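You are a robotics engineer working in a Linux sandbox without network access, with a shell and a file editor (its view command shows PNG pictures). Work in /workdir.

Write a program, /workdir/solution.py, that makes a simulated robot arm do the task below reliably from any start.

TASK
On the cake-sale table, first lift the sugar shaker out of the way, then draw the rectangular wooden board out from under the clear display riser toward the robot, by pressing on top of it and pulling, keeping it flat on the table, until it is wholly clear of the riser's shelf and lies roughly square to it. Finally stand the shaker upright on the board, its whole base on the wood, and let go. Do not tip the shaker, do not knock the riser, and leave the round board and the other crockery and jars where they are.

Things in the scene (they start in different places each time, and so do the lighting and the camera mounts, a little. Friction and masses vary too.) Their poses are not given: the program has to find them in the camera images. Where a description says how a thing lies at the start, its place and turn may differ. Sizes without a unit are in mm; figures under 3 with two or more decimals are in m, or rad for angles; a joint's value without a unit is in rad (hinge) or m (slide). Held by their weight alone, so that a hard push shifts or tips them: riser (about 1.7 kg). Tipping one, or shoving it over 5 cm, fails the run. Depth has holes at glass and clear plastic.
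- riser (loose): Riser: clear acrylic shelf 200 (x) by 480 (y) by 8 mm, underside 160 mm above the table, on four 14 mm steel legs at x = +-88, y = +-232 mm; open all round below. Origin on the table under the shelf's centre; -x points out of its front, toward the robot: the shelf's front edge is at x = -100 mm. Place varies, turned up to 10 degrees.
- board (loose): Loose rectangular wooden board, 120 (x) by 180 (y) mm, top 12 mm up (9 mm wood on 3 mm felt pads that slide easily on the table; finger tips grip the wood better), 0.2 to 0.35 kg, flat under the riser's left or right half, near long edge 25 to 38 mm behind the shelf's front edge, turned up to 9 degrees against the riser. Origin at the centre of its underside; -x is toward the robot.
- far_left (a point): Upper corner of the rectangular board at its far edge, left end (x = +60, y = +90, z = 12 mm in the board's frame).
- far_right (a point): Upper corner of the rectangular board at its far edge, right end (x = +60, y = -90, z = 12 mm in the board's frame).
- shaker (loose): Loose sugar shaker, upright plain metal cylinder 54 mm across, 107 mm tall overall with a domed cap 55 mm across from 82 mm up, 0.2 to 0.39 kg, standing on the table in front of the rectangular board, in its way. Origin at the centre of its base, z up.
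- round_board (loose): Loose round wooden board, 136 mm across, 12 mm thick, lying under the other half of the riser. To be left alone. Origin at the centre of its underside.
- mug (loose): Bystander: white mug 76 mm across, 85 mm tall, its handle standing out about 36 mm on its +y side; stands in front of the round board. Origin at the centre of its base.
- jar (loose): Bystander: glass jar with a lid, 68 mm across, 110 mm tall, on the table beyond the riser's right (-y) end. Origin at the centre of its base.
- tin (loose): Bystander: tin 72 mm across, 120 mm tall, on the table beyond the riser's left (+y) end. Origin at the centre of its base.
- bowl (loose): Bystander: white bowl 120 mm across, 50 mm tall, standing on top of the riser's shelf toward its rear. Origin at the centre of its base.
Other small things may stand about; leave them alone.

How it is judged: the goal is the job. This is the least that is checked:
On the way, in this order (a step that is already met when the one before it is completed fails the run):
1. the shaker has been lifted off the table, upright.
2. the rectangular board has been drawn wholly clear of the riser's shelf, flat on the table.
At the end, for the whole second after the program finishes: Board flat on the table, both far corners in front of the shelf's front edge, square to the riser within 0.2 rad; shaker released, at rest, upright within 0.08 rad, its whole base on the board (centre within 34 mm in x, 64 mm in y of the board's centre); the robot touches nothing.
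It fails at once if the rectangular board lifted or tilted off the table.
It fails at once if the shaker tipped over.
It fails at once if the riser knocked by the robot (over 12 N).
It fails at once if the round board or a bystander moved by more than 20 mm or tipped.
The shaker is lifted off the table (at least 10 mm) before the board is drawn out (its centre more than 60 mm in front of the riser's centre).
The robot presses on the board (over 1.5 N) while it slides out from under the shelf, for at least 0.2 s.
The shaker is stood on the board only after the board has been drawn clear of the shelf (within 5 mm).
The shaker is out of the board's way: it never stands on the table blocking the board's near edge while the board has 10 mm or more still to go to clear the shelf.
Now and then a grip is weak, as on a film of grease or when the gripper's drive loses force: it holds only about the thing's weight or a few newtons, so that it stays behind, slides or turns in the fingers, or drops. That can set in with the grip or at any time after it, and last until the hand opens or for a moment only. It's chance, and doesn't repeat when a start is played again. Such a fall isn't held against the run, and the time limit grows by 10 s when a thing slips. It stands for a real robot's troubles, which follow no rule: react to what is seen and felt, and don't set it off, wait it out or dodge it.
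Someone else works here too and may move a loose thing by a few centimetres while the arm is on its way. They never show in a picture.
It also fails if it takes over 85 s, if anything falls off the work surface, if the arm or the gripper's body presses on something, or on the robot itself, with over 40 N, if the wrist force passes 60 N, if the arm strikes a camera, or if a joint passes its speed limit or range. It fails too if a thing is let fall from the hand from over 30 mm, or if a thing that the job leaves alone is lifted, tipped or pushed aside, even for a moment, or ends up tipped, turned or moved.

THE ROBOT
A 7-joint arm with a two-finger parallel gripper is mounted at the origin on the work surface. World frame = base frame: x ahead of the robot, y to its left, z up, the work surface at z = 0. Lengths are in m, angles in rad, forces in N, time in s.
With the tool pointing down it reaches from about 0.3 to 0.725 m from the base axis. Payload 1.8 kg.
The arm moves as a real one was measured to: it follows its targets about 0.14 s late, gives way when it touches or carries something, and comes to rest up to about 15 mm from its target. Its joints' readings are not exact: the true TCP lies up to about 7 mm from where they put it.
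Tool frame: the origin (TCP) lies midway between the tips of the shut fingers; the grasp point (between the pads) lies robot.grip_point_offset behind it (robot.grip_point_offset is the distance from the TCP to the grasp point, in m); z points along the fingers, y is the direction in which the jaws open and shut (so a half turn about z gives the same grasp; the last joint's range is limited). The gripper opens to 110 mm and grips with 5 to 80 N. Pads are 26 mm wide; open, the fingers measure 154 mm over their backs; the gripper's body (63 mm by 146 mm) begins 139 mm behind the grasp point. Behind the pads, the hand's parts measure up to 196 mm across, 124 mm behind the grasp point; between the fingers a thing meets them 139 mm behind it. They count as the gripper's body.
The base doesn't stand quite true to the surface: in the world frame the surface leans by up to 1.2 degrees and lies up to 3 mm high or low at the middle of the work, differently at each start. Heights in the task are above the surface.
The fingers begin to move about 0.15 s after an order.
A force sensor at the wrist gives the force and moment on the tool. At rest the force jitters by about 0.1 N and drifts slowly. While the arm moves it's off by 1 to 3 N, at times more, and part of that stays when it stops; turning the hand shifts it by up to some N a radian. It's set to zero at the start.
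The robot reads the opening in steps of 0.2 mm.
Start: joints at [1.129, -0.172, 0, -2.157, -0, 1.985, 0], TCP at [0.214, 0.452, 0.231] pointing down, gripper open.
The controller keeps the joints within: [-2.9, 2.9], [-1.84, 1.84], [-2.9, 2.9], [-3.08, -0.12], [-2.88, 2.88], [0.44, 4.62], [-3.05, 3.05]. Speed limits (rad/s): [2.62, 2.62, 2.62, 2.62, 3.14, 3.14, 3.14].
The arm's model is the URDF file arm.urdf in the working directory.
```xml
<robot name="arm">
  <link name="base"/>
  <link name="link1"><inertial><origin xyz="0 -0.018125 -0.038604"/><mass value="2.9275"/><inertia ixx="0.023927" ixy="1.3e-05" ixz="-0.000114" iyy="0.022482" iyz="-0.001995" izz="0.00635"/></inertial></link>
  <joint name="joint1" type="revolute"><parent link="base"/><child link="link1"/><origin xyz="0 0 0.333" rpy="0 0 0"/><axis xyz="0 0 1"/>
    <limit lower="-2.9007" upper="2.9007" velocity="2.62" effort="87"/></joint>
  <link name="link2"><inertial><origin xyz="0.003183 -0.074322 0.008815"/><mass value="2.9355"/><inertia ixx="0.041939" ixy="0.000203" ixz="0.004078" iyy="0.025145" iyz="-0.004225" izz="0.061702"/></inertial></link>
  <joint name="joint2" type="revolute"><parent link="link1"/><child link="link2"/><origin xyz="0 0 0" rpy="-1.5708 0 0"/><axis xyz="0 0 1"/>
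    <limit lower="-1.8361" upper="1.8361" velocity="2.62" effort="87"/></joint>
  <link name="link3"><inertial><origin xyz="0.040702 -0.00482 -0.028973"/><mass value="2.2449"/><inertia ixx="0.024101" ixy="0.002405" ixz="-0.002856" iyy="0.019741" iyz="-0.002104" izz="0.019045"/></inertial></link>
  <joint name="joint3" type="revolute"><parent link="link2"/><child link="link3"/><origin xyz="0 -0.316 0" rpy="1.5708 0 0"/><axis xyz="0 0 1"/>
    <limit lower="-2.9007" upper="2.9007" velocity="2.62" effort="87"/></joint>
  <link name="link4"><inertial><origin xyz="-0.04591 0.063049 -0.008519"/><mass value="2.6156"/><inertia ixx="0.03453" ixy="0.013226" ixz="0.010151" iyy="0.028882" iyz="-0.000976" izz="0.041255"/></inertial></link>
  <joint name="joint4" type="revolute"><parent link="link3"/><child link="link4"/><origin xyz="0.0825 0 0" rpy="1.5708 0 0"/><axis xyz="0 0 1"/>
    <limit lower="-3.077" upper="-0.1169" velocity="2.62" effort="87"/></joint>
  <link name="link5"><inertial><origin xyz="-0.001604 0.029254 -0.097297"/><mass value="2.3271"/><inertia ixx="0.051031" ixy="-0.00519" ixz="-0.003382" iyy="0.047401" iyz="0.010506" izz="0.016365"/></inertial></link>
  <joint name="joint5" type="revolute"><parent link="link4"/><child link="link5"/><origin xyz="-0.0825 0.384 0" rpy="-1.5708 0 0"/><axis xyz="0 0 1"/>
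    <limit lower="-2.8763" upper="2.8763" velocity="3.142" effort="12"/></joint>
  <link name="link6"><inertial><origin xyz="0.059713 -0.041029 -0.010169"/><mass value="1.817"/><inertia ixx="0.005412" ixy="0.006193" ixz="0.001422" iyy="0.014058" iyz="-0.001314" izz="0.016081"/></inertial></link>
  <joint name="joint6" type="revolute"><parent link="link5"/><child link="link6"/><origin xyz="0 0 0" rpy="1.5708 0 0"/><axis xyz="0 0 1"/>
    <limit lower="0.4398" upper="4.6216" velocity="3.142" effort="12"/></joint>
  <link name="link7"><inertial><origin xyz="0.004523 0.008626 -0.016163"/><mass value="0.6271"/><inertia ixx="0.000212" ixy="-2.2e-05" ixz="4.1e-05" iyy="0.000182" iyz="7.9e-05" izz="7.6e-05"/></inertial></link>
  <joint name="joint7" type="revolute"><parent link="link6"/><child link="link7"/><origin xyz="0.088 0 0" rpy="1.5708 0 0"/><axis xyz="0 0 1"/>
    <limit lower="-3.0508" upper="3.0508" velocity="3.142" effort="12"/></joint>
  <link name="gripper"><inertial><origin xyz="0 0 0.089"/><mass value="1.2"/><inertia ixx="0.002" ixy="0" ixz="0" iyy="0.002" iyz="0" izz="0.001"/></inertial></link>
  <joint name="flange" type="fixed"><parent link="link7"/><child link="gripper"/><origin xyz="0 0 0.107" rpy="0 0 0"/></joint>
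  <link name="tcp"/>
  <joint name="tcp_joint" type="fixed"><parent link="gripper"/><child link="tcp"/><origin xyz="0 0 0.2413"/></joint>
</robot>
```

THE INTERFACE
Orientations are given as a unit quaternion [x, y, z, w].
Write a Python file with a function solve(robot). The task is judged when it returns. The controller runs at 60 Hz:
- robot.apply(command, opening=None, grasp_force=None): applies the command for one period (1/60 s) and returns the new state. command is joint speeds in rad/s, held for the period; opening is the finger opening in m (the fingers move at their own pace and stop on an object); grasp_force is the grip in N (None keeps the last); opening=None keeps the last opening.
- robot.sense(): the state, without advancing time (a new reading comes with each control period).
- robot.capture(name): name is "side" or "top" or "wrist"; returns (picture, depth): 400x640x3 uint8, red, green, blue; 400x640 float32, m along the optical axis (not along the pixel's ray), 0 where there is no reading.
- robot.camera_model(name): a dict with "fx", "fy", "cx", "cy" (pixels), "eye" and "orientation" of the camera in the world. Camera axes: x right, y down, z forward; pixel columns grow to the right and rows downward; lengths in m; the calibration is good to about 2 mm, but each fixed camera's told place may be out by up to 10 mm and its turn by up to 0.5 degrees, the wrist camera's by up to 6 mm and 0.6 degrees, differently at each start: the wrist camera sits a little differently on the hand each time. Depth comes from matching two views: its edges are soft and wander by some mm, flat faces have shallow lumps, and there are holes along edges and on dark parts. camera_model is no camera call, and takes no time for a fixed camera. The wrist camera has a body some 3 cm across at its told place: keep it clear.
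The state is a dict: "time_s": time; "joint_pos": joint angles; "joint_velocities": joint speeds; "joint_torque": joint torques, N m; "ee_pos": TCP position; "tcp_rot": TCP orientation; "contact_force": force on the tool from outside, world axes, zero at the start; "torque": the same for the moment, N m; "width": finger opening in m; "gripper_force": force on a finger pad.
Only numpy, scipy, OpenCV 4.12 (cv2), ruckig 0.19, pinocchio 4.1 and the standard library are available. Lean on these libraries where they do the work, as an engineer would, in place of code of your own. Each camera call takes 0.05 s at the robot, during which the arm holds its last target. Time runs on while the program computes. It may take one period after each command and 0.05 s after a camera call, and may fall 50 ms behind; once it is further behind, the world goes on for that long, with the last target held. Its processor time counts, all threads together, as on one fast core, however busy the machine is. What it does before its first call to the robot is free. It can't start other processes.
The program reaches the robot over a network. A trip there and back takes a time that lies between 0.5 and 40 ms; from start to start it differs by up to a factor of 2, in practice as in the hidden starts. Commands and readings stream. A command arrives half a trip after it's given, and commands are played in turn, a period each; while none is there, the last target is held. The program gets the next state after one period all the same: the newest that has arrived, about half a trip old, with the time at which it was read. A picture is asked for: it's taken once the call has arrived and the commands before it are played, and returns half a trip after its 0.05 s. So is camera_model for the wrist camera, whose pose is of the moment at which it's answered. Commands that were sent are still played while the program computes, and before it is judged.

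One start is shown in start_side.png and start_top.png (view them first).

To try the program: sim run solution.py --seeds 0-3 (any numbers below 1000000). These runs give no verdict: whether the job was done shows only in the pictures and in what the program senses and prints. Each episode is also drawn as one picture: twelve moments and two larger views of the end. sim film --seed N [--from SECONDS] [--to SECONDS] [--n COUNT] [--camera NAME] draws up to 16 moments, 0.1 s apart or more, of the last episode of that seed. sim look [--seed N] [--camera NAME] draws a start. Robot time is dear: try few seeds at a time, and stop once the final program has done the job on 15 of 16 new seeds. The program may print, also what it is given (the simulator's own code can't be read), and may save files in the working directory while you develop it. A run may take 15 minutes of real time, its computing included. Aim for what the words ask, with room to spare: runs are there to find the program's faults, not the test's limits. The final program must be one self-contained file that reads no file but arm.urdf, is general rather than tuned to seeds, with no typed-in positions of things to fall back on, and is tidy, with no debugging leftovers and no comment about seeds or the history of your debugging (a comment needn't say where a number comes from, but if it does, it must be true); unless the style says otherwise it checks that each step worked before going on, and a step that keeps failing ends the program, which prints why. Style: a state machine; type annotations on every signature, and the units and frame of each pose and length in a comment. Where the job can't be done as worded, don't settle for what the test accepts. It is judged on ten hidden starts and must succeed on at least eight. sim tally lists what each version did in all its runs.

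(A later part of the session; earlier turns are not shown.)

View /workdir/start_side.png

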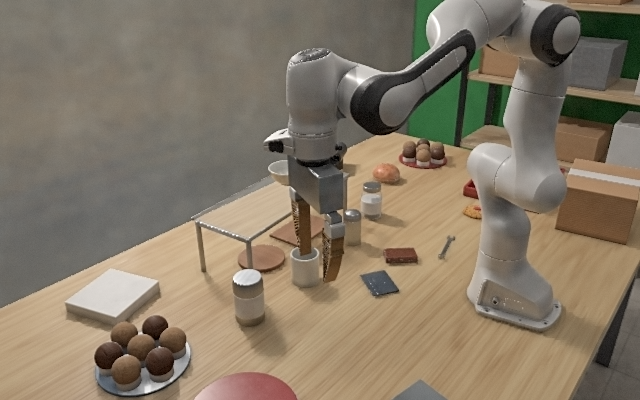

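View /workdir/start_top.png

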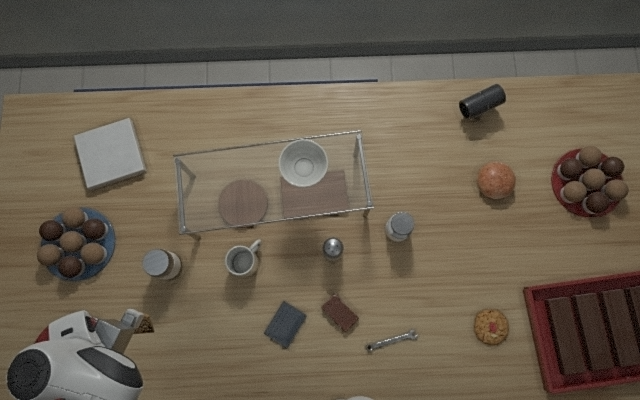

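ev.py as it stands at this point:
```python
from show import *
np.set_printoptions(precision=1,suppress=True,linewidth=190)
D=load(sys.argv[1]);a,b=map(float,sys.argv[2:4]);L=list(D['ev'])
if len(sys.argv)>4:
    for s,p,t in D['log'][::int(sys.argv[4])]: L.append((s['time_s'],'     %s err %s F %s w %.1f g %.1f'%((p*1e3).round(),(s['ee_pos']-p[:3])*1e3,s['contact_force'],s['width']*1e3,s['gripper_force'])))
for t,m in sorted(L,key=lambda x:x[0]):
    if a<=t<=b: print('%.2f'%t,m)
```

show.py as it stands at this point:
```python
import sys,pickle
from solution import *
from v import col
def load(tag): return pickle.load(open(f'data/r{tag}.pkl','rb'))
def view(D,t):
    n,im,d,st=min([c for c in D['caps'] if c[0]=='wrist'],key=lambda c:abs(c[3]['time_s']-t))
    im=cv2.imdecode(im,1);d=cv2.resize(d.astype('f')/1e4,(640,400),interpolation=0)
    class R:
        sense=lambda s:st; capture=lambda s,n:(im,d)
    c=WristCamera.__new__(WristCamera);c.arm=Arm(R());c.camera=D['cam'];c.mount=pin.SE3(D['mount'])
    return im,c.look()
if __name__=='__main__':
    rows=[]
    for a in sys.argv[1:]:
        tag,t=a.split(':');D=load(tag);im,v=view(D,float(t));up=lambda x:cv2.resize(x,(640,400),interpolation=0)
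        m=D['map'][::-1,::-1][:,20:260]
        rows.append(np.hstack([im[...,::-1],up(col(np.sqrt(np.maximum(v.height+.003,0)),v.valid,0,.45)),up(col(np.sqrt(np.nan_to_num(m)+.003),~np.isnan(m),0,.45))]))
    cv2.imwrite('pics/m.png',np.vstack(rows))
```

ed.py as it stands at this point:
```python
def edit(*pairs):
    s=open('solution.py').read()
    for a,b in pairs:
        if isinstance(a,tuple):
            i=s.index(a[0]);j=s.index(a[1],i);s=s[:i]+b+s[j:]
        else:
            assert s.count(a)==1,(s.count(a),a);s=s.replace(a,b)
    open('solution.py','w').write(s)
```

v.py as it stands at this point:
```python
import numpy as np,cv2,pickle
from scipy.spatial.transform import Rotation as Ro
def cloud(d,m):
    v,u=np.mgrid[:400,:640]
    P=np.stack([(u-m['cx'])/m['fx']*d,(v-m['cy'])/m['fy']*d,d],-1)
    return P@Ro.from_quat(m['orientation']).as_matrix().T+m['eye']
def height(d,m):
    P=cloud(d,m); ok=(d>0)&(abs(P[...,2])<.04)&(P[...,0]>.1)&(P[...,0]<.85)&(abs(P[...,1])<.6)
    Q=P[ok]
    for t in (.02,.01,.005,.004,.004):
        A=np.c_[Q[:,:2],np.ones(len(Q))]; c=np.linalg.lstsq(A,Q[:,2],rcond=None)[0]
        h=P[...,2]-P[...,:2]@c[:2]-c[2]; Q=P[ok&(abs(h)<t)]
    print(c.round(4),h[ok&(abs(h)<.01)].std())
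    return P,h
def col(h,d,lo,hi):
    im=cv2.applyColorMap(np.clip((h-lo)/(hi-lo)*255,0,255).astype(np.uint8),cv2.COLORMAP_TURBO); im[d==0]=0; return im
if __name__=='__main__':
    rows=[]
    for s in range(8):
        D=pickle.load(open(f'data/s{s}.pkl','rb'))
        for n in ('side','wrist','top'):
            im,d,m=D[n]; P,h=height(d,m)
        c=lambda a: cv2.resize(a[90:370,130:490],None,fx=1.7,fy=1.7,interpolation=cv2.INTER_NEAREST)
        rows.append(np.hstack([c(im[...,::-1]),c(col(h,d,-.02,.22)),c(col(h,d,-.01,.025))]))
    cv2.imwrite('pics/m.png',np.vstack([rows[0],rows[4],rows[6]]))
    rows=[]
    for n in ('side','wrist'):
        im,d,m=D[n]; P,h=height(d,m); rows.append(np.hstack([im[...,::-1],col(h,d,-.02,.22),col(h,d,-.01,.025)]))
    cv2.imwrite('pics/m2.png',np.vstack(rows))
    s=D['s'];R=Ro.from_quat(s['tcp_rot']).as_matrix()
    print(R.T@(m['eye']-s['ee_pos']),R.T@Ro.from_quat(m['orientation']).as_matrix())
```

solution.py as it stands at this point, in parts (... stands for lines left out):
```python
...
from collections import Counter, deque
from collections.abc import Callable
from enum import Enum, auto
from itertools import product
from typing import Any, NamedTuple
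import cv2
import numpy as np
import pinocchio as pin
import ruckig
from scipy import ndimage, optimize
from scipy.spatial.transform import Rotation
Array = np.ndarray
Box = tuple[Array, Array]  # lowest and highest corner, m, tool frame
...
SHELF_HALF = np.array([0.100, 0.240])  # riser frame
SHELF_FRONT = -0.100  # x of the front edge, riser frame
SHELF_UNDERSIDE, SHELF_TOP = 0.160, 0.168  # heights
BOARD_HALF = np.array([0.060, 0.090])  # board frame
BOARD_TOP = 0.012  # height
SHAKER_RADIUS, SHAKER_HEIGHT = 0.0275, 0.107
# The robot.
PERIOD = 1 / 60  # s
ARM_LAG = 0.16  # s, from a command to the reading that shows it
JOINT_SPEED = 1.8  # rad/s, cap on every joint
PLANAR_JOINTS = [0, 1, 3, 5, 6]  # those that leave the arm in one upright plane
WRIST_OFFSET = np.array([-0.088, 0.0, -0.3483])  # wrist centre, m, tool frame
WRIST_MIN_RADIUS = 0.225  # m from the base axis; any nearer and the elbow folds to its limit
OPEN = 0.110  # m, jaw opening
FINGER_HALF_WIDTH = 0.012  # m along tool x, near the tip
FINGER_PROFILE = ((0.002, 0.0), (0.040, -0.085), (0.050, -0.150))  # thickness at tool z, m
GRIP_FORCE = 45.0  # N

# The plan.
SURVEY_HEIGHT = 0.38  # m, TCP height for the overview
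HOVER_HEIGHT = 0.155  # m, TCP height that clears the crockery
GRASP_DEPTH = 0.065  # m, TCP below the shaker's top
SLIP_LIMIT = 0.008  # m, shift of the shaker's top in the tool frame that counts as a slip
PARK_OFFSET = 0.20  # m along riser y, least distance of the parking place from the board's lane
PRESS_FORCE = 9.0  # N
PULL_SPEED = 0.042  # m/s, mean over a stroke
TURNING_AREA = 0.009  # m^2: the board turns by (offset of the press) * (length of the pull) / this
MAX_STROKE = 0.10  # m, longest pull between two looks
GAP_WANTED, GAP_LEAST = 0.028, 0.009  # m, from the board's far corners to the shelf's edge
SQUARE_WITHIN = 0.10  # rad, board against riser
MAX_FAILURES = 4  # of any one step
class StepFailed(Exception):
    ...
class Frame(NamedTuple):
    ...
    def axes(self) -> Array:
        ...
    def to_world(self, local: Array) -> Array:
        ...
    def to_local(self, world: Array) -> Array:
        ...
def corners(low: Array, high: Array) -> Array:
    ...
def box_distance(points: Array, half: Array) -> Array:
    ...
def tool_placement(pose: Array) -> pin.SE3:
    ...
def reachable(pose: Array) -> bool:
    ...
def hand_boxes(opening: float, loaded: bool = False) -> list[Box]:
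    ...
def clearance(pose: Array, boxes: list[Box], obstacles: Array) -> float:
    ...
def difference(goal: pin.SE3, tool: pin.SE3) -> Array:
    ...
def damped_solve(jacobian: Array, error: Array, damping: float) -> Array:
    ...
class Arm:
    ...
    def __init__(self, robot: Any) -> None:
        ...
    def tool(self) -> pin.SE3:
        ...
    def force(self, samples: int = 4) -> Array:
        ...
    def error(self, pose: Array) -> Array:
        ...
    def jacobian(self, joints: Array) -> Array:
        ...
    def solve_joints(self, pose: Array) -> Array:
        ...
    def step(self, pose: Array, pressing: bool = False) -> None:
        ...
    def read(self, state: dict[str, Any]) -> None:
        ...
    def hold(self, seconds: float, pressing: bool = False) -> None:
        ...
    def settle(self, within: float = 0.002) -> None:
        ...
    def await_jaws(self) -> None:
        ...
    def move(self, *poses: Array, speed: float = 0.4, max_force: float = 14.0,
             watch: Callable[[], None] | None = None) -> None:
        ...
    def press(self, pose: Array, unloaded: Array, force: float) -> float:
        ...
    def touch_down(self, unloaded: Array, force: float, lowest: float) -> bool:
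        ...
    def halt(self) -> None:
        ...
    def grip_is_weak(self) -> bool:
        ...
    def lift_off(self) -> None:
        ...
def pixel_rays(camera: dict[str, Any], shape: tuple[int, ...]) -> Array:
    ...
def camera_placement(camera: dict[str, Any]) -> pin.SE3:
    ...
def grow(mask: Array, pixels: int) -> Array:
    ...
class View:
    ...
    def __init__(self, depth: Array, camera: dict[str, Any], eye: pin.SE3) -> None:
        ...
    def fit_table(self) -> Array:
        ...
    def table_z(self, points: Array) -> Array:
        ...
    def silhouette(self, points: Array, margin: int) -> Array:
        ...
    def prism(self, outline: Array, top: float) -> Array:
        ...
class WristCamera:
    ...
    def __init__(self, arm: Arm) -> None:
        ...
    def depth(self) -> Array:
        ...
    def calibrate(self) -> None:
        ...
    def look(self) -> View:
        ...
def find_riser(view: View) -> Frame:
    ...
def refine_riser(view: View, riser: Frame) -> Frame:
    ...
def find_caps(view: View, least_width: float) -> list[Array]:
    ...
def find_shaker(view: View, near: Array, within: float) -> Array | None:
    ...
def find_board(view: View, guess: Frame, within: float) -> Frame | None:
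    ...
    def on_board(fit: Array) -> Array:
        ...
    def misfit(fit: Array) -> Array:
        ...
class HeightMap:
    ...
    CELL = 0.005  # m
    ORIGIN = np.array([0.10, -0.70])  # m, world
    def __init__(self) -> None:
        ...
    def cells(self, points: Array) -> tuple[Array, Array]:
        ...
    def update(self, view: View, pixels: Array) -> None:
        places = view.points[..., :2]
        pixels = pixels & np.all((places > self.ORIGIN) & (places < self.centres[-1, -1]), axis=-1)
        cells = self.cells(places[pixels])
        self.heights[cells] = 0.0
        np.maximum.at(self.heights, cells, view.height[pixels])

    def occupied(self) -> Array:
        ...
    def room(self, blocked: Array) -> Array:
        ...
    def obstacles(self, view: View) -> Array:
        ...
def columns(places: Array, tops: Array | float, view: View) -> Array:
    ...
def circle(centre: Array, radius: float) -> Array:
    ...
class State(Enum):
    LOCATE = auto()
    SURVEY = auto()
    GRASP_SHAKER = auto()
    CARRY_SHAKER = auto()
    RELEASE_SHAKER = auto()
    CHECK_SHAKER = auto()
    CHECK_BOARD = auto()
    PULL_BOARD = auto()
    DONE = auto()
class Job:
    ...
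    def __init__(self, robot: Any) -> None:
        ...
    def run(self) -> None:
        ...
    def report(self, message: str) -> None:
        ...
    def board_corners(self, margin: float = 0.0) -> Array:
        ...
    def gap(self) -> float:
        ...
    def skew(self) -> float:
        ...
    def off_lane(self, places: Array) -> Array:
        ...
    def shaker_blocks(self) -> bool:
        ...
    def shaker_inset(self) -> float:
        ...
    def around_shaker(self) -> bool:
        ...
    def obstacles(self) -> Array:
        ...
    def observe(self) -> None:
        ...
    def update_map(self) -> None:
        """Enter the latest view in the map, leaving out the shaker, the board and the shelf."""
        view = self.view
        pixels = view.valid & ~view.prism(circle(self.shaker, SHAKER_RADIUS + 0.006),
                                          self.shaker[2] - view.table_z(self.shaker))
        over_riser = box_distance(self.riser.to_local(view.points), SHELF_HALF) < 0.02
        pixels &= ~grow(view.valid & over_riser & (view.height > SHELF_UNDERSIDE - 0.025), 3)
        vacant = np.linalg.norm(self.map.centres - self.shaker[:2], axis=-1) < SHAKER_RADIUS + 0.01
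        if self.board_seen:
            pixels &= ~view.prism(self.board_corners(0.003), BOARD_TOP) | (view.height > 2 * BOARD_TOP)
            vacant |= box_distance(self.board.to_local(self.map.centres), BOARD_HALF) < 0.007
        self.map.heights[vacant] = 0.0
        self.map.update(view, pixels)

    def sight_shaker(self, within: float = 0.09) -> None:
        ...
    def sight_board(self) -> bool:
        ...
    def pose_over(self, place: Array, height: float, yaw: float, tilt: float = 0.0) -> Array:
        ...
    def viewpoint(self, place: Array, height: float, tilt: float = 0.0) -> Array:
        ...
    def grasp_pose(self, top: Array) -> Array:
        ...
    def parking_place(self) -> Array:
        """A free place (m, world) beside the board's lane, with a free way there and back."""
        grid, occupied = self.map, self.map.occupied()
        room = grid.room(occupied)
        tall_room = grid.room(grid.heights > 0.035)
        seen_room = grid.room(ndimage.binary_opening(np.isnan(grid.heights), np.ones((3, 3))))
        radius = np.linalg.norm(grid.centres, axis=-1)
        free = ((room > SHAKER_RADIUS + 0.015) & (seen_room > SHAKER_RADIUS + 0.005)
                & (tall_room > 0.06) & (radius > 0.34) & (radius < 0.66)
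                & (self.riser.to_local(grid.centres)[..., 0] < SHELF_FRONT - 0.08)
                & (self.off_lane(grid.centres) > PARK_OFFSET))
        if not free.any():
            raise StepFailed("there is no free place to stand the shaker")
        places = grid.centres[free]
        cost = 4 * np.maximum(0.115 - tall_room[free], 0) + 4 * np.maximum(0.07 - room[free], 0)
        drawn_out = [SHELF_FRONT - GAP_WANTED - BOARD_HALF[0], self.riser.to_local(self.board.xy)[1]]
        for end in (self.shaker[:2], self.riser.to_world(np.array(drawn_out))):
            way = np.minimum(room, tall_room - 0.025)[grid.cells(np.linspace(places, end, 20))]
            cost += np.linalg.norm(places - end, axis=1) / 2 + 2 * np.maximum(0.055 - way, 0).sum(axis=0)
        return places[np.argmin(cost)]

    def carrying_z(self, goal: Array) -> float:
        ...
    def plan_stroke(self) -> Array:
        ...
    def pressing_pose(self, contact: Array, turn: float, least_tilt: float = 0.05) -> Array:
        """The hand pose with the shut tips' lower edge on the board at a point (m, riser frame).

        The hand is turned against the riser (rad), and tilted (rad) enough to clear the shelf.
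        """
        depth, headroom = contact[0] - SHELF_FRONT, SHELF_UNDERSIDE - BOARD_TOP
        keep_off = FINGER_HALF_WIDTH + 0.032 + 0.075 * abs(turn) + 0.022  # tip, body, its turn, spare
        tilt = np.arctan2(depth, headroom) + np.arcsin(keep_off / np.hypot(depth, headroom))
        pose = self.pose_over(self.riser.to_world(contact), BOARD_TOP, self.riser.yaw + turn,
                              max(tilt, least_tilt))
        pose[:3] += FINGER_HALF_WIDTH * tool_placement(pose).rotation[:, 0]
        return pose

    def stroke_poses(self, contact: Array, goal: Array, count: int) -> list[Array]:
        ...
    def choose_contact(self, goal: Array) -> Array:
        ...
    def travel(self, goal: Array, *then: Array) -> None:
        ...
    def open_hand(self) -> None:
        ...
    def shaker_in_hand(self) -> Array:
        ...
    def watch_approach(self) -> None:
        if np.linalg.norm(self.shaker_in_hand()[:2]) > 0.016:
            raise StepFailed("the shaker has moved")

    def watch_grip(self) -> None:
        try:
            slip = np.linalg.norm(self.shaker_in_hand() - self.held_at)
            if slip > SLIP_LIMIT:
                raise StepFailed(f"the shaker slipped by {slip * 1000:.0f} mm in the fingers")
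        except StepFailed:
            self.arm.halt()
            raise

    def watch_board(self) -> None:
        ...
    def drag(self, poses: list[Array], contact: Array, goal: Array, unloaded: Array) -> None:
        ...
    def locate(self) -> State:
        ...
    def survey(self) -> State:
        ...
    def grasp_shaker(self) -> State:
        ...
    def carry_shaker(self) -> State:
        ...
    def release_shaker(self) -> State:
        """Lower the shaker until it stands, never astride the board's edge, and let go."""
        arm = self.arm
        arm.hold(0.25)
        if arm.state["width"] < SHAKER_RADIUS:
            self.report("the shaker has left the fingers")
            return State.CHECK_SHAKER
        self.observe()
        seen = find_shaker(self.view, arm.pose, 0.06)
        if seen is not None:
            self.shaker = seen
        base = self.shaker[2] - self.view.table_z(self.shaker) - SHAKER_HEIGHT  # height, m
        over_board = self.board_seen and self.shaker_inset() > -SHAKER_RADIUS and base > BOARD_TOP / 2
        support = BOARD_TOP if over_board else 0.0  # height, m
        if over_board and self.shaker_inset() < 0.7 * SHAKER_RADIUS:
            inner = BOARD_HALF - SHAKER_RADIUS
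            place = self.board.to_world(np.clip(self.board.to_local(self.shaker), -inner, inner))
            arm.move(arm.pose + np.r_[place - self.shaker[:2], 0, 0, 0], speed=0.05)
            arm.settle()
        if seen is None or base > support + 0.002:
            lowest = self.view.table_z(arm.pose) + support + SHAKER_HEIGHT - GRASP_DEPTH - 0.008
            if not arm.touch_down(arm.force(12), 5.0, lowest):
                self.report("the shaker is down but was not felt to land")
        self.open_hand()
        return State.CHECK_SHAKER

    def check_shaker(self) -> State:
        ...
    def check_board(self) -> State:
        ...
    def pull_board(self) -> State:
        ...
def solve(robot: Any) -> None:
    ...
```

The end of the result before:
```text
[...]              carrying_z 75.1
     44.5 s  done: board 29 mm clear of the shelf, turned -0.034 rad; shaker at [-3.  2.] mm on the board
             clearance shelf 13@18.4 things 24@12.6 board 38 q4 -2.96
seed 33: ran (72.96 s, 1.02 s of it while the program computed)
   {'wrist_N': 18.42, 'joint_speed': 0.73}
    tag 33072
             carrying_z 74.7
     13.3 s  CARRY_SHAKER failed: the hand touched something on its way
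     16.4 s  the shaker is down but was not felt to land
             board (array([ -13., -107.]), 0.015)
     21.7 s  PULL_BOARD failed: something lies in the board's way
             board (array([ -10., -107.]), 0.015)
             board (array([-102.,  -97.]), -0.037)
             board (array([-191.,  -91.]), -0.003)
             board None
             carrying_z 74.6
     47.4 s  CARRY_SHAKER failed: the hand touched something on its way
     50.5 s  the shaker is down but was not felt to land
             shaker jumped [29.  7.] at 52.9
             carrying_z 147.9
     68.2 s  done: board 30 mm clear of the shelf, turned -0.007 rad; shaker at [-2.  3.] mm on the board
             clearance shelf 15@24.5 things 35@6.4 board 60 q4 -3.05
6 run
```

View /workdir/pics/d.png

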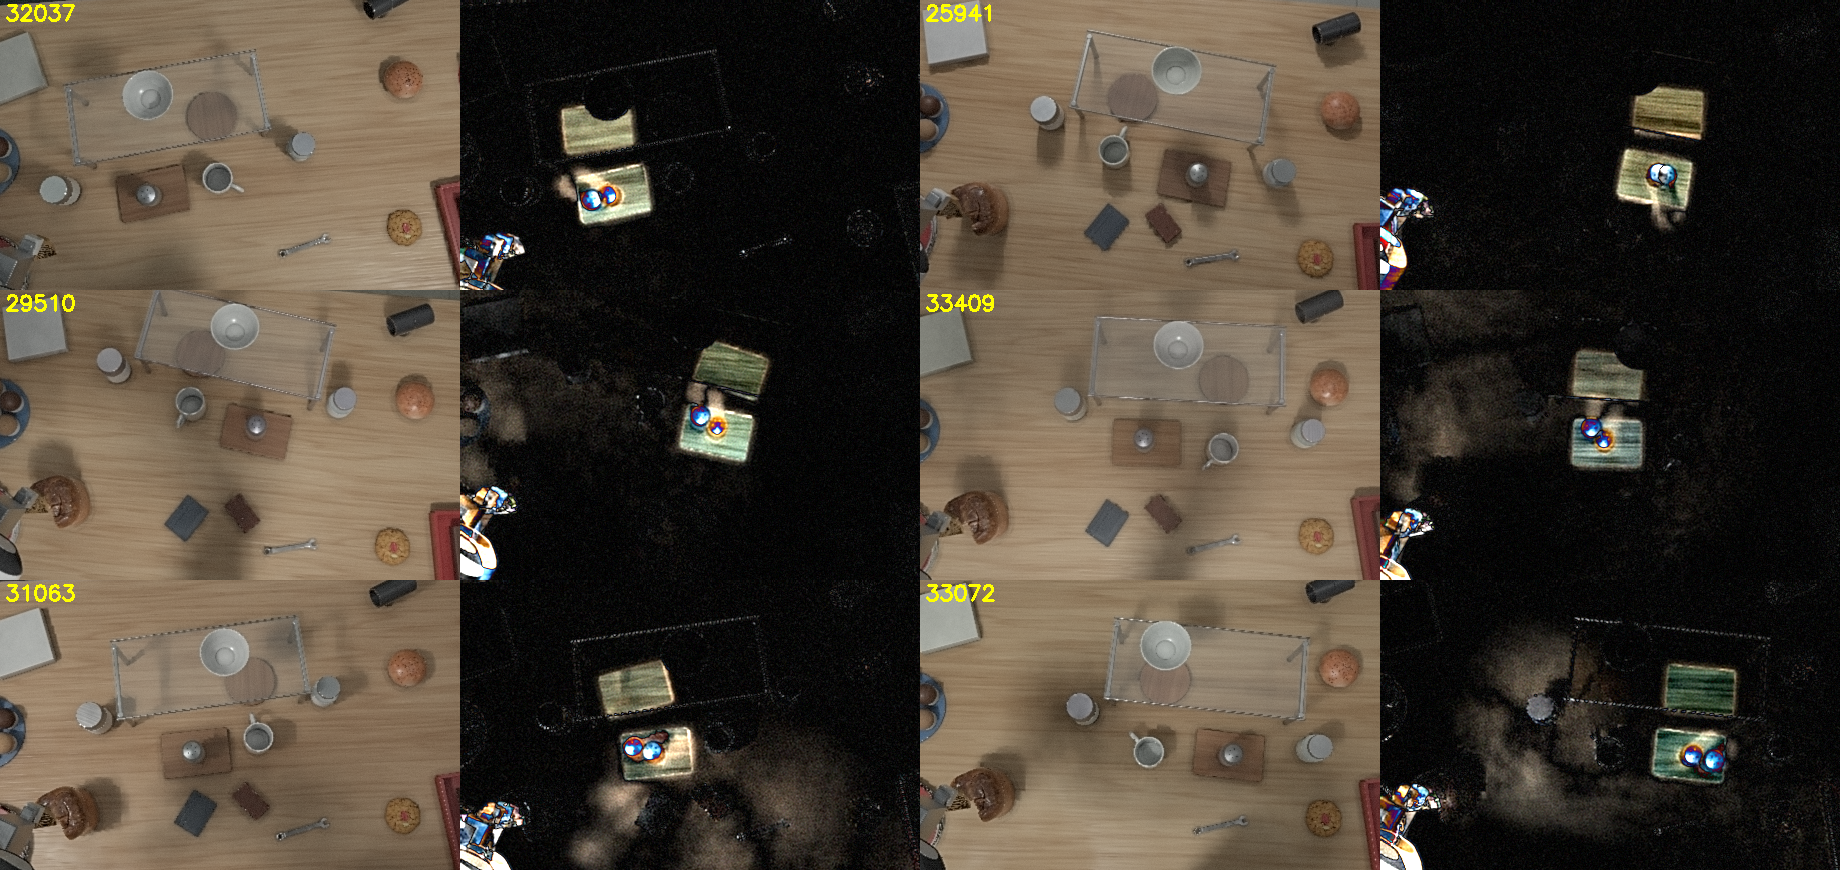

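```bash
cd /workdir; python3 ev.py 33072 6.8 17 14 | cut -c1-130; python3 ev.py 33072 44 60 | grep -v in_hand; python3 show.py 28919:16.6 33072:12.9 33072:21.7 31063:16.5 29632:4
```

View /workdir/pics/m.png

```text
6.92      [ 387. -213.   51.  -99.    0.] err [ 0.3 -0.5  0.5] F [ 0.1  0.  -0.2] w 55.8 g 0.0
7.16      [ 387. -213.   51.  -99.    0.] err [ 0.3 -0.6  0.6] F [ 0.5 -0.  -0.8] w 50.9 g 45.6
7.24 shaker_in_hand [ -2.9   0.7 -61.5]
7.24 CARRY_SHAKER
7.24 parking_place [115. 320.]
7.24 grasp_pose [115.  320.   49.2 -99.5   0. ]
7.24 carrying_z 74.7
7.44      [ 387. -213.   56.  -99.    0.] err [ 0.3 -0.6 -4.7] F [ 0.2 -0.1 -1.2] w 50.9 g 45.6
7.49 shaker_in_hand [ -2.7   0.6 -61.5]
7.75 shaker_in_hand [ -3.    0.5 -61.5]
7.78      [ 387. -213.   72.  -99.    0.] err [ -1.2   0.2 -17.7] F [ 0.1  0.5 -3.2] w 50.9 g 45.6
8.00 shaker_in_hand [ -2.9   0.7 -61.5]
8.07      [ 387. -213.   75.  -99.    0.] err [-0.4 -0.1 -6.1] F [ 0.2 -0.5 -3. ] w 50.9 g 45.6
8.20 shaker_in_hand [ -2.8   0.6 -61.5]
8.35      [ 385. -209.   75.  -99.    0.] err [ 1.4 -3.8 -1. ] F [ 0.2 -0.1 -2.6] w 50.9 g 45.6
8.45 shaker_in_hand [ -2.8   0.8 -61.5]
8.63      [ 372. -183.   75.  -99.    0.] err [ 10.4 -25.2  -1. ] F [ 1.6 -1.8 -4.2] w 50.9 g 45.6
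8.70 shaker_in_hand [ -2.9   0.8 -61.5]
8.95 shaker_in_hand [ -3.1   0.7 -61.5]
8.97      [ 356. -153.   75.  -99.    0.] err [  8.2 -17.9  -1.7] F [ 1.4  0.6 -2.3] w 50.9 g 45.6
9.20 shaker_in_hand [ -3.1   0.7 -61.5]
9.25      [ 341. -123.   75.  -99.    0.] err [  6.8 -15.9  -1.1] F [-0.8  0.5 -3.2] w 50.9 g 45.6
9.45 shaker_in_hand [ -3.1   0.7 -61.4]
9.53      [326. -92.  75. -99.   0.] err [  6.3 -17.3  -1.6] F [-0.8 -0.3 -3.2] w 50.9 g 45.6
9.70 shaker_in_hand [ -3.2   0.8 -61.5]
9.82      [310. -62.  75. -99.   0.] err [  6.8 -18.4  -1.9] F [-0.3 -0.4 -2.9] w 50.9 g 45.6
9.95 shaker_in_hand [ -2.8   0.6 -61.5]
10.10      [295. -32.  75. -99.   0.] err [  7.2 -19.5  -1.9] F [ 0.6 -0.3 -2.4] w 50.9 g 45.6
10.21 shaker_in_hand [ -3.    0.7 -61.5]
10.39      [279.  -1.  75. -99.   0.] err [  9.9 -20.5  -0.3] F [-0.2 -0.3 -6.3] w 50.9 g 45.6
10.46 shaker_in_hand [ -2.6   0.8 -61.5]
10.71 shaker_in_hand [ -1.7   0.6 -61.5]
10.72      [264.  29.  75. -99.   0.] err [ 31.8 -14.3  20.3] F [ 1.9  0.7 -4.1] w 50.9 g 45.6
10.96 shaker_in_hand [ -1.4   0.6 -61.5]
11.01      [248.  59.  75. -99.   0.] err [46.4 -9.1 36.9] F [-0.7  1.9 -3.4] w 50.9 g 45.6
11.21 shaker_in_hand [ -0.8   0.4 -61.5]
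11.29      [233.  90.  75. -99.   0.] err [53.4 -2.  48.1] F [-0.1 -0.6 -3.8] w 50.9 g 45.6
11.46 shaker_in_hand [ -0.6   0.2 -61.6]
11.57      [217. 120.  75. -99.   0.] err [54.   5.1 52.8] F [-0.1 -0.5 -3.4] w 50.9 g 45.6
11.71 shaker_in_hand [ -1.2  -0.1 -61.6]
11.86      [202. 150.  75. -99.   0.] err [48.4  9.3 51. ] F [-0.2 -0.5 -2.9] w 50.9 g 45.6
11.96 shaker_in_hand [ -1.2  -0.1 -61.5]
12.14      [186. 181.  75. -99.   0.] err [36.9  7.2 45.2] F [-0.4 -0.8 -2.2] w 50.9 g 45.6
12.21 shaker_in_hand [ -1.4   0.1 -61.6]
12.46 shaker_in_hand [ -2.2   0.2 -61.5]
12.47      [171. 211.  75. -99.   0.] err [19.2  3.4 26.4] F [ 0.3  0.2 -3.2] w 50.9 g 45.6
12.71 shaker_in_hand [ -2.8   0.4 -61.5]
12.76      [155. 241.  75. -99.   0.] err [  5.2 -14.5   3.5] F [-0.7  1.5 -4.3] w 50.9 g 45.6
12.97 shaker_in_hand [ -3.1   1.1 -61.5]
13.05      [140. 272.  75. -99.   0.] err [ -8.5 -40.9 -19.1] F [-0.2 -0.9 -2.9] w 50.9 g 45.6
13.28      [158. 235.  75. -99.   0.] err [-32.7   3.1 -20.3] F [-2.   1.2 -2.8] w 50.9 g 45.5
13.35 CARRY_SHAKER failed: the hand touched something on its way
13.35 RELEASE_SHAKER
13.52      [167. 218.  75. -99.   0.] err [ -8.6  10.2 -11.5] F [ 2.  -0.5 -4.1] w 50.9 g 45.5
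13.80      [167. 218.  71. -99.   0.] err [3.3 8.7 3.1] F [ 0.6 -0.5 -3. ] w 50.9 g 45.5
14.03      [167. 218.  66. -99.   0.] err [ 4.3 10.5 10.4] F [ 0.1  0.2 -3.2] w 50.9 g 45.5
14.27      [167. 218.  61. -99.   0.] err [ 4.6 11.1 16.3] F [ 0.1 -0.6 -2.9] w 50.9 g 45.5
14.50      [167. 218.  56. -99.   0.] err [ 5.9 11.4 22.5] F [ 0.1 -0.2 -3.3] w 50.9 g 45.5
14.73      [167. 218.  51. -99.   0.] err [ 6.5 11.2 28. ] F [ 0.1  0.1 -2.8] w 50.9 g 45.5
14.97      [167. 218.  46. -99.   0.] err [ 7.8 12.5 33.6] F [ 0.4 -0.4 -2.9] w 50.9 g 45.5
15.20      [167. 218.  41. -99.   0.] err [10.4 15.8 39.4] F [-0.3 -0.3 -2.9] w 50.9 g 45.5
15.43      [167. 218.  35. -99.   0.] err [12.2 18.1 42.9] F [-0.2  0.1 -3.3] w 50.9 g 45.5
15.67      [167. 218.  30. -99.   0.] err [14.2 20.2 44.7] F [-0.2 -0.2 -3.2] w 50.9 g 45.5
15.90      [167. 218.  25. -99.   0.] err [16.6 22.2 46. ] F [ 0.1 -0.3 -3. ] w 50.9 g 45.5
16.13      [167. 218.  20. -99.   0.] err [18.6 24.2 47.3] F [-0.6 -0.5 -2.5] w 50.9 g 45.5
16.37      [167. 218.  15. -99.   0.] err [20.2 26.3 48.5] F [-0.4 -0.2 -2.7] w 50.9 g 45.5
16.42 the shaker is down but was not felt to land
16.60      [167. 218.  14. -99.   0.] err [21.1 27.4 45.7] F [ 0.3  0.5 -3.1] w 52.2 g 10.2
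16.83      [167. 218.  14. -99.   0.] err [22.4 29.1 45.9] F [ 0.1  0.  -0.1] w 69.0 g 0.0
47.41 CARRY_SHAKER failed: the hand touched something on its way
47.41 RELEASE_SHAKER
50.54 the shaker is down but was not felt to land
51.29 CHECK_SHAKER
52.92 board (array([-193.,  -88.]), -0.01) d[-2.  3.] w=0.06 riser [599. -90.] -0.098
52.92 GRASP_SHAKER
52.92 grasp_pose [295.8  62.5  51.1 -98.    0. ]
53.61 board (array([-194.,  -88.]), -0.009) d[-1. -1.] w=0.06 riser [599. -90.] -0.098
53.61 grasp_pose [294.7  62.9  47.8 -98.    0. ]
56.35 CARRY_SHAKER
56.35 grasp_pose [ 397.4 -159.2   57.9  -98.     0. ]
56.35 carrying_z 147.9
```

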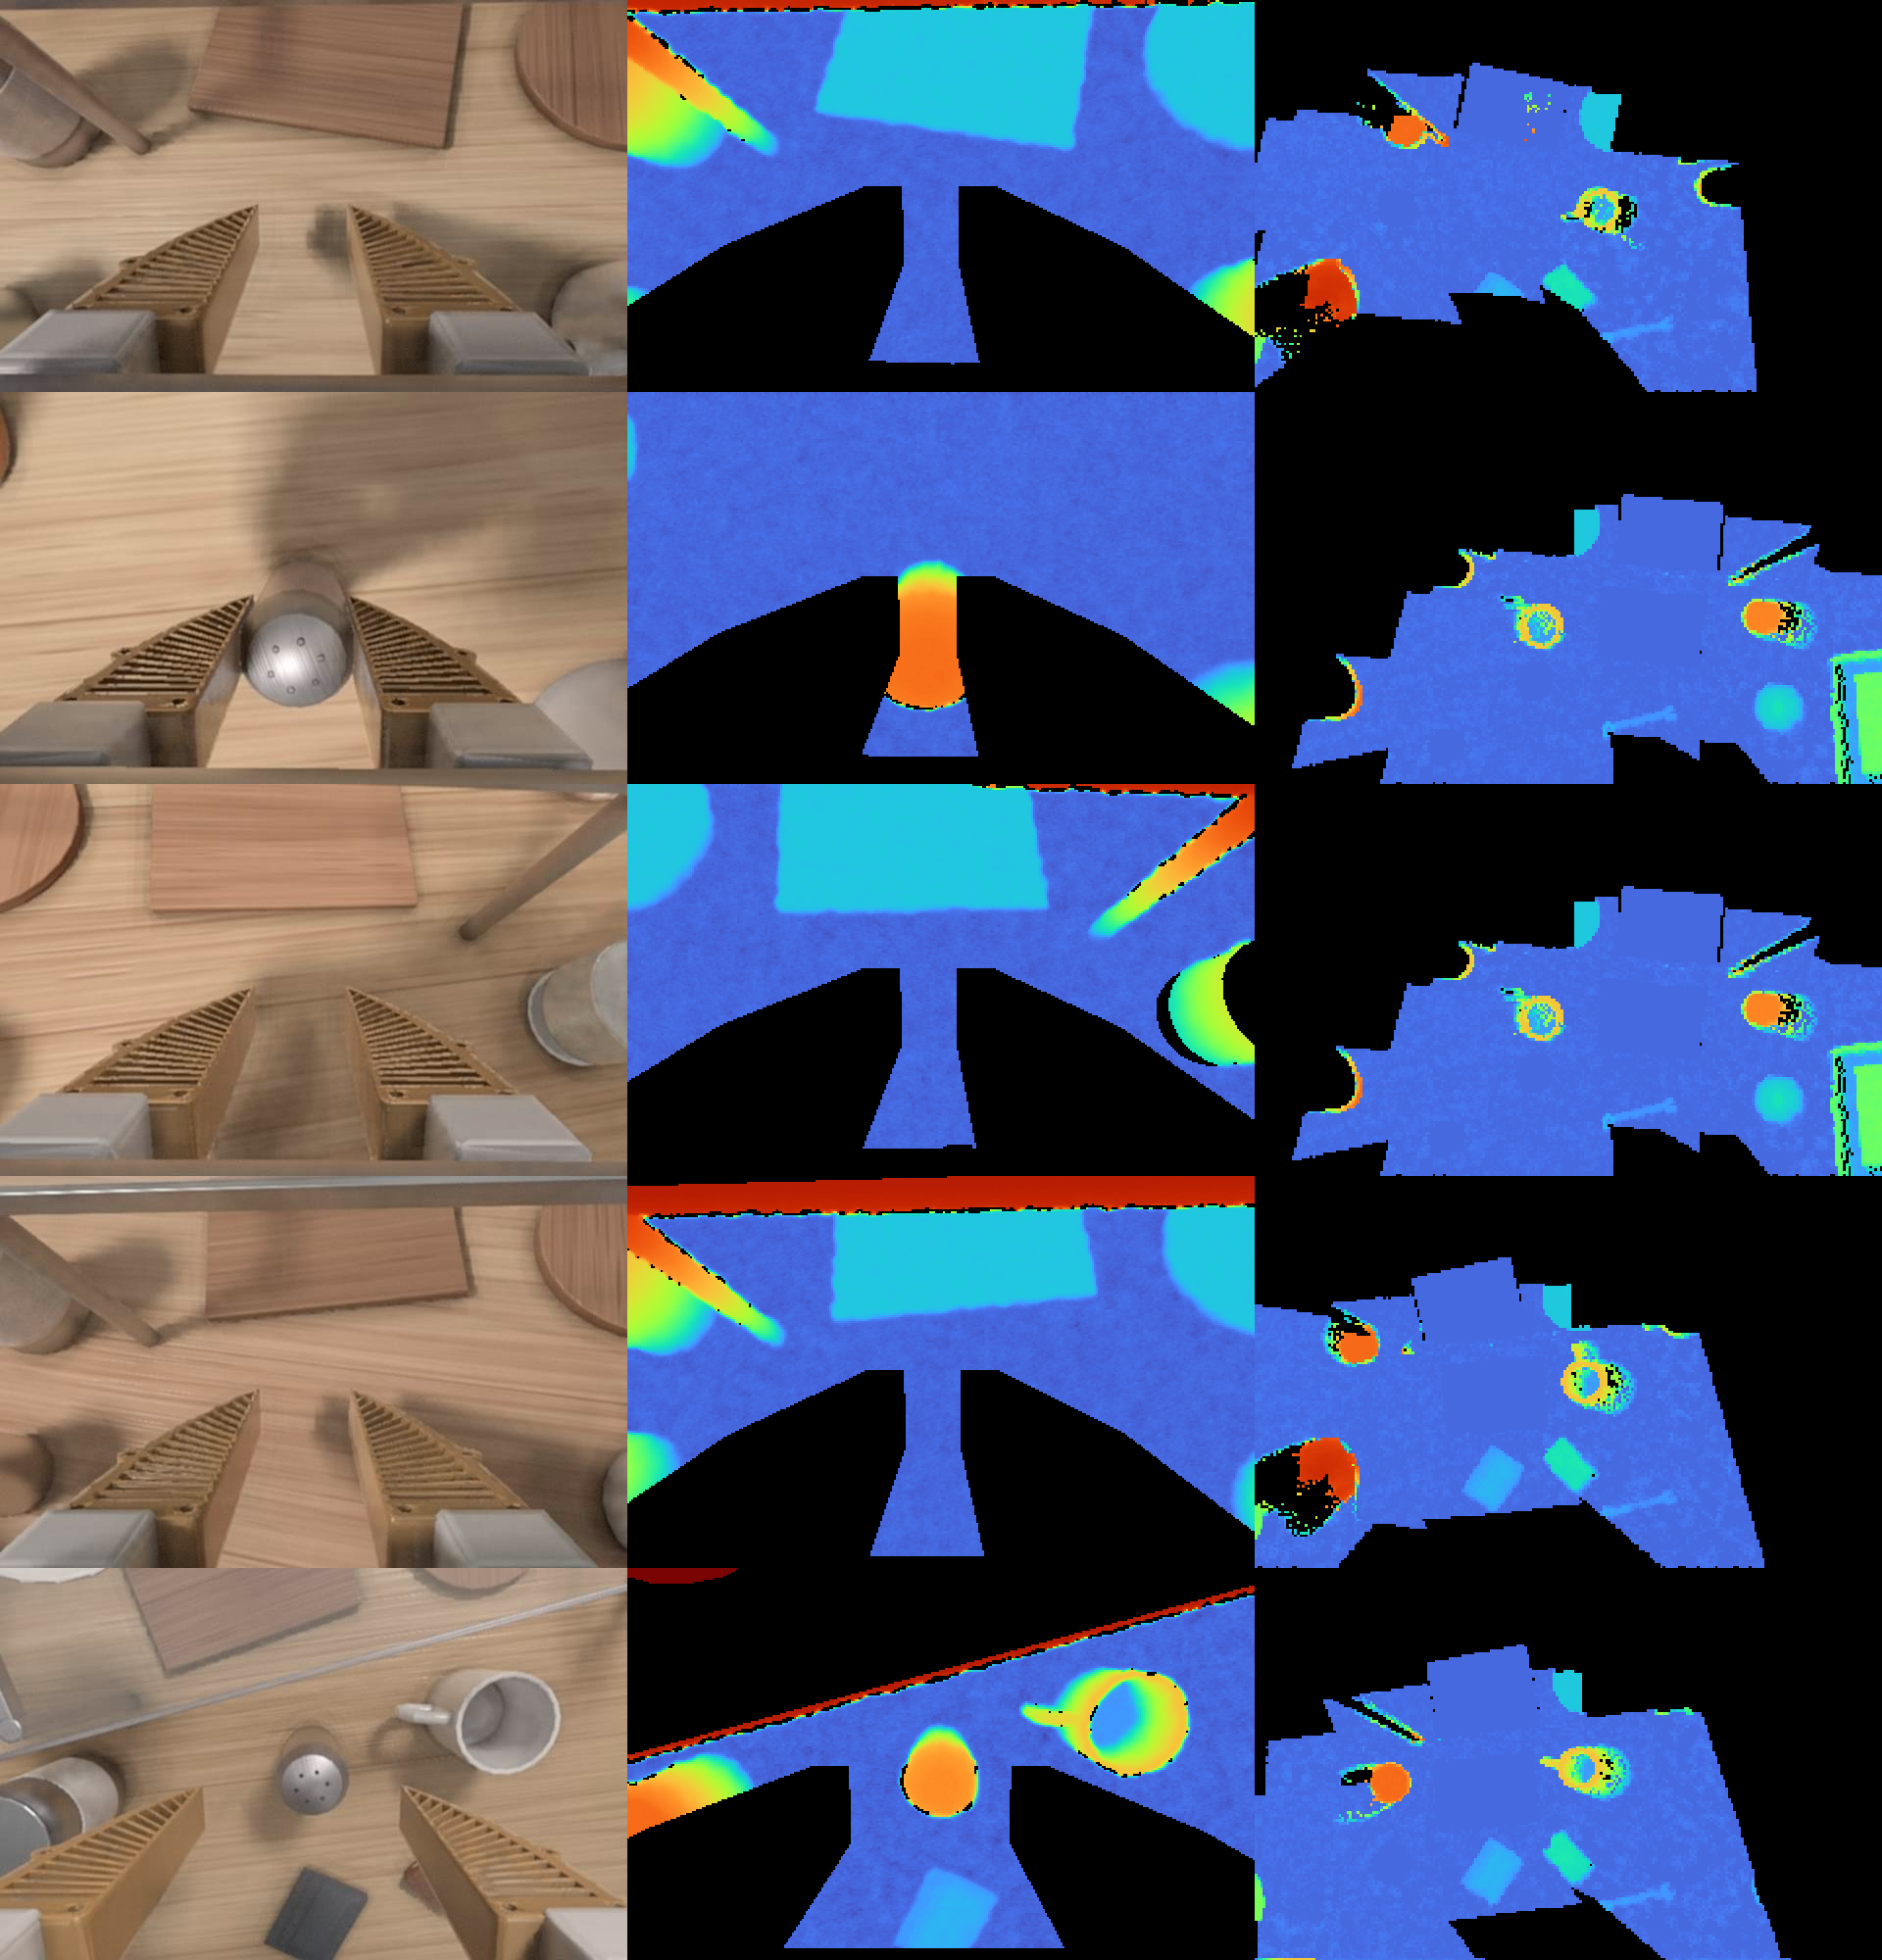

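```bash
cd /workdir; python3 - <<'E'
from ed import edit
edit(
('''        np.maximum.at(self.heights, cells, view.height[pixels])''',
'''        # The opening removes the stray pixels that float along depth edges.
        heights = ndimage.grey_opening(np.where(view.valid, view.height, 0.0), 3, mode="constant")
        np.maximum.at(self.heights, cells, heights[pixels])'''),
("SHELF_UNDERSIDE - 0.025), 3)\n","SHELF_UNDERSIDE - 0.025), 5)\n        pixels[:5] = False  # the shelf's edge may lie just outside the picture\n"),
("PARK_OFFSET = 0.20 ","PARK_OFFSET = 0.168 "),
("OPEN = 0.110","REACH = 0.32, 0.66  # m from the base axis, for an upright hand near the table\nOPEN = 0.110"),
("(radius > 0.34) & (radius < 0.66)","(radius > REACH[0] + 0.02) & (radius < REACH[1])"),
(("        cost = 4 * np.maximum(0.115","        return places[np.argmin"),'''        cost = (4 * np.maximum(0.115 - tall_room[free], 0) + 4 * np.maximum(0.07 - room[free], 0)
                + 3 * np.maximum(PARK_OFFSET + 0.035 - self.off_lane(places), 0))
        drawn_out = [SHELF_FRONT - GAP_WANTED - BOARD_HALF[0], self.riser.to_local(self.board.xy)[1]]
        passage = np.minimum.reduce([room, tall_room - 0.025, seen_room + 0.025])
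        for end in (self.shaker[:2], self.riser.to_world(np.array(drawn_out))):
            way = grid.cells(np.linspace(places, end, 20))
            cost += np.linalg.norm(places - end, axis=1) / 2
            cost += np.clip(5 * (0.055 - passage[way].min(axis=0)), 0, 0.25)
            cost += 100 * np.maximum(REACH[0] - radius[way].min(axis=0), 0)
'''),
('''                self.report("the shaker is down but was not felt to land")
''','''                self.shaker_in_hand()
                if self.shaker[2] - self.view.table_z(self.shaker) > support + SHAKER_HEIGHT + 0.005:
                    raise StepFailed("the shaker does not come down on anything")
'''),
("abs(turn) + 0.022","abs(turn) + 0.026"),
)
E
python3 - <<'E'
from show import *
import glob
for s in range(8):
  D=pickle.load(open(f'data/s{s}.pkl','rb'))
  for n in('top','top2'):
    im,d,m=D[n];v=View(cv2.medianBlur(d,3),m,camera_placement(m));r=find_riser(v)
    L,_=ndimage.label(v.valid&(v.height>.093));o=[]
    for i in range(1,_+1):
        p=v.points[L==i];l=r.to_local(p.mean(0))
        if -.3<l[0]<-.1 and abs(l[1])<.35 and len(p)>15:
            top=np.percentile(p[:,2],90);h=cv2.convexHull((p[p[:,2]>top-.009,:2]*1e3).astype('f'))
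            o.append((int(l[1]*1e3),len(p),int(2*np.sqrt(cv2.contourArea(h)/np.pi)),int(np.ptp(h,axis=0).max()),int((top-v.table_z(p[0]))*1e3)))
    print(s,round(np.median(v.height[v.valid&(abs(v.height)<.02)])*1e3,1),o)
for f in glob.glob('data/r*.pkl'):
    D=load(f[6:-4]);W=[]
    for c in [c for c in D['caps'] if c[0]=='wrist'][1:14]:
        im,v=view(D,c[3]['time_s']);L,_=ndimage.label(v.valid&(v.height>.093))
        for i in range(1,_+1):
            p=v.points[L==i]
            if len(p)>100 and np.linalg.norm(p.mean(0)[:2]-c[3]['ee_pos'][:2])<.1 and v.height[L==i].mean()<.15:
                top=np.percentile(p[:,2],90);h=cv2.convexHull((p[p[:,2]>top-.009,:2]*1e3).astype('f'));W.append(int(2*np.sqrt(cv2.contourArea(h)/np.pi)))
    print(f,W)
E
```

```text
0 0.4 [(323, 519, 55, 58, 121), (-302, 358, 51, 51, 111), (-93, 263, 38, 40, 107)]
0 0.4 [(322, 586, 60, 60, 121), (-302, 367, 49, 53, 113), (-93, 272, 40, 47, 107)]
1 0.2 [(-307, 416, 56, 60, 110), (-114, 213, 36, 45, 106)]
1 0.2 [(-307, 449, 59, 60, 111), (-109, 225, 36, 46, 108)]
2 0.3 [(-297, 388, 53, 57, 112), (-80, 176, 31, 39, 108)]
2 0.2 [(-296, 360, 51, 53, 111), (-79, 197, 33, 36, 108)]
3 0.2 [(307, 526, 52, 56, 117), (-69, 184, 32, 33, 107)]
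3 0.3 [(306, 519, 56, 58, 116), (-68, 138, 31, 33, 104)]
4 0.2 [(306, 554, 55, 57, 123), (-52, 255, 42, 45, 106)]
4 0.2 [(307, 583, 61, 61, 121), (-47, 233, 41, 43, 104)]
5 0.3 [(-295, 384, 53, 53, 109), (147, 248, 35, 36, 110)]
5 0.3 [(-294, 410, 56, 56, 108), (148, 247, 39, 41, 107)]
6 0.3 [(294, 582, 57, 62, 122), (131, 170, 32, 35, 108), (-317, 369, 47, 47, 115)]
6 0.3 [(295, 607, 58, 58, 122), (131, 190, 32, 35, 108), (-319, 404, 53, 56, 111)]
7 0.3 [(308, 590, 60, 66, 119), (-301, 390, 52, 53, 112), (-115, 219, 35, 40, 106)]
7 0.3 [(309, 555, 58, 62, 118), (-302, 419, 53, 55, 114), (-114, 209, 34, 35, 106)]
data/r30955.pkl [44, 47, 46, 47, 47, 47, 46, 40, 39, 40, 40]
data/r33409.pkl [45, 46, 46, 46, 47, 33, 46, 46, 47, 46, 39, 39, 39, 39]
data/r28660.pkl [42, 47, 46, 35, 46, 46, 46, 46, 46, 39, 39, 39, 39, 39]
data/r28919.pkl [45, 46, 46, 46, 46, 30, 46, 47, 47, 47, 39, 39, 39, 39]
data/r33072.pkl [42, 46, 46, 46, 47, 46, 46, 46, 46, 39, 39, 39, 39]
data/r29997.pkl [45, 46, 46, 46, 46, 46, 47, 40, 39, 39, 39, 39, 40]
data/r25941.pkl [45, 47, 47, 46, 47, 47, 47, 46, 47, 39, 39, 39, 39]
data/r29510.pkl [47, 47, 46, 47, 46, 47, 46, 47, 39, 39, 39, 39]
data/r27611.pkl [46, 47, 46, 46, 46, 47, 46, 47, 39, 39, 39, 39, 39]
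data/r32037.pkl [45, 47, 46, 47, 46, 46, 46, 46, 39, 39, 39, 39, 39]
data/r31063.pkl [46, 47, 47, 47, 48, 46, 46, 46, 46, 40, 39, 39, 39]
data/r29438.pkl [44, 46, 46, 46, 46, 46, 46, 46, 39, 39, 40, 39, 39]
data/r29958.pkl [44, 46, 47, 47, 46, 46, 47, 46, 39, 39, 39, 39, 38]
data/r29632.pkl [45, 46, 46, 47, 46, 46, 46, 47, 39, 39, 39, 39, 40]
```

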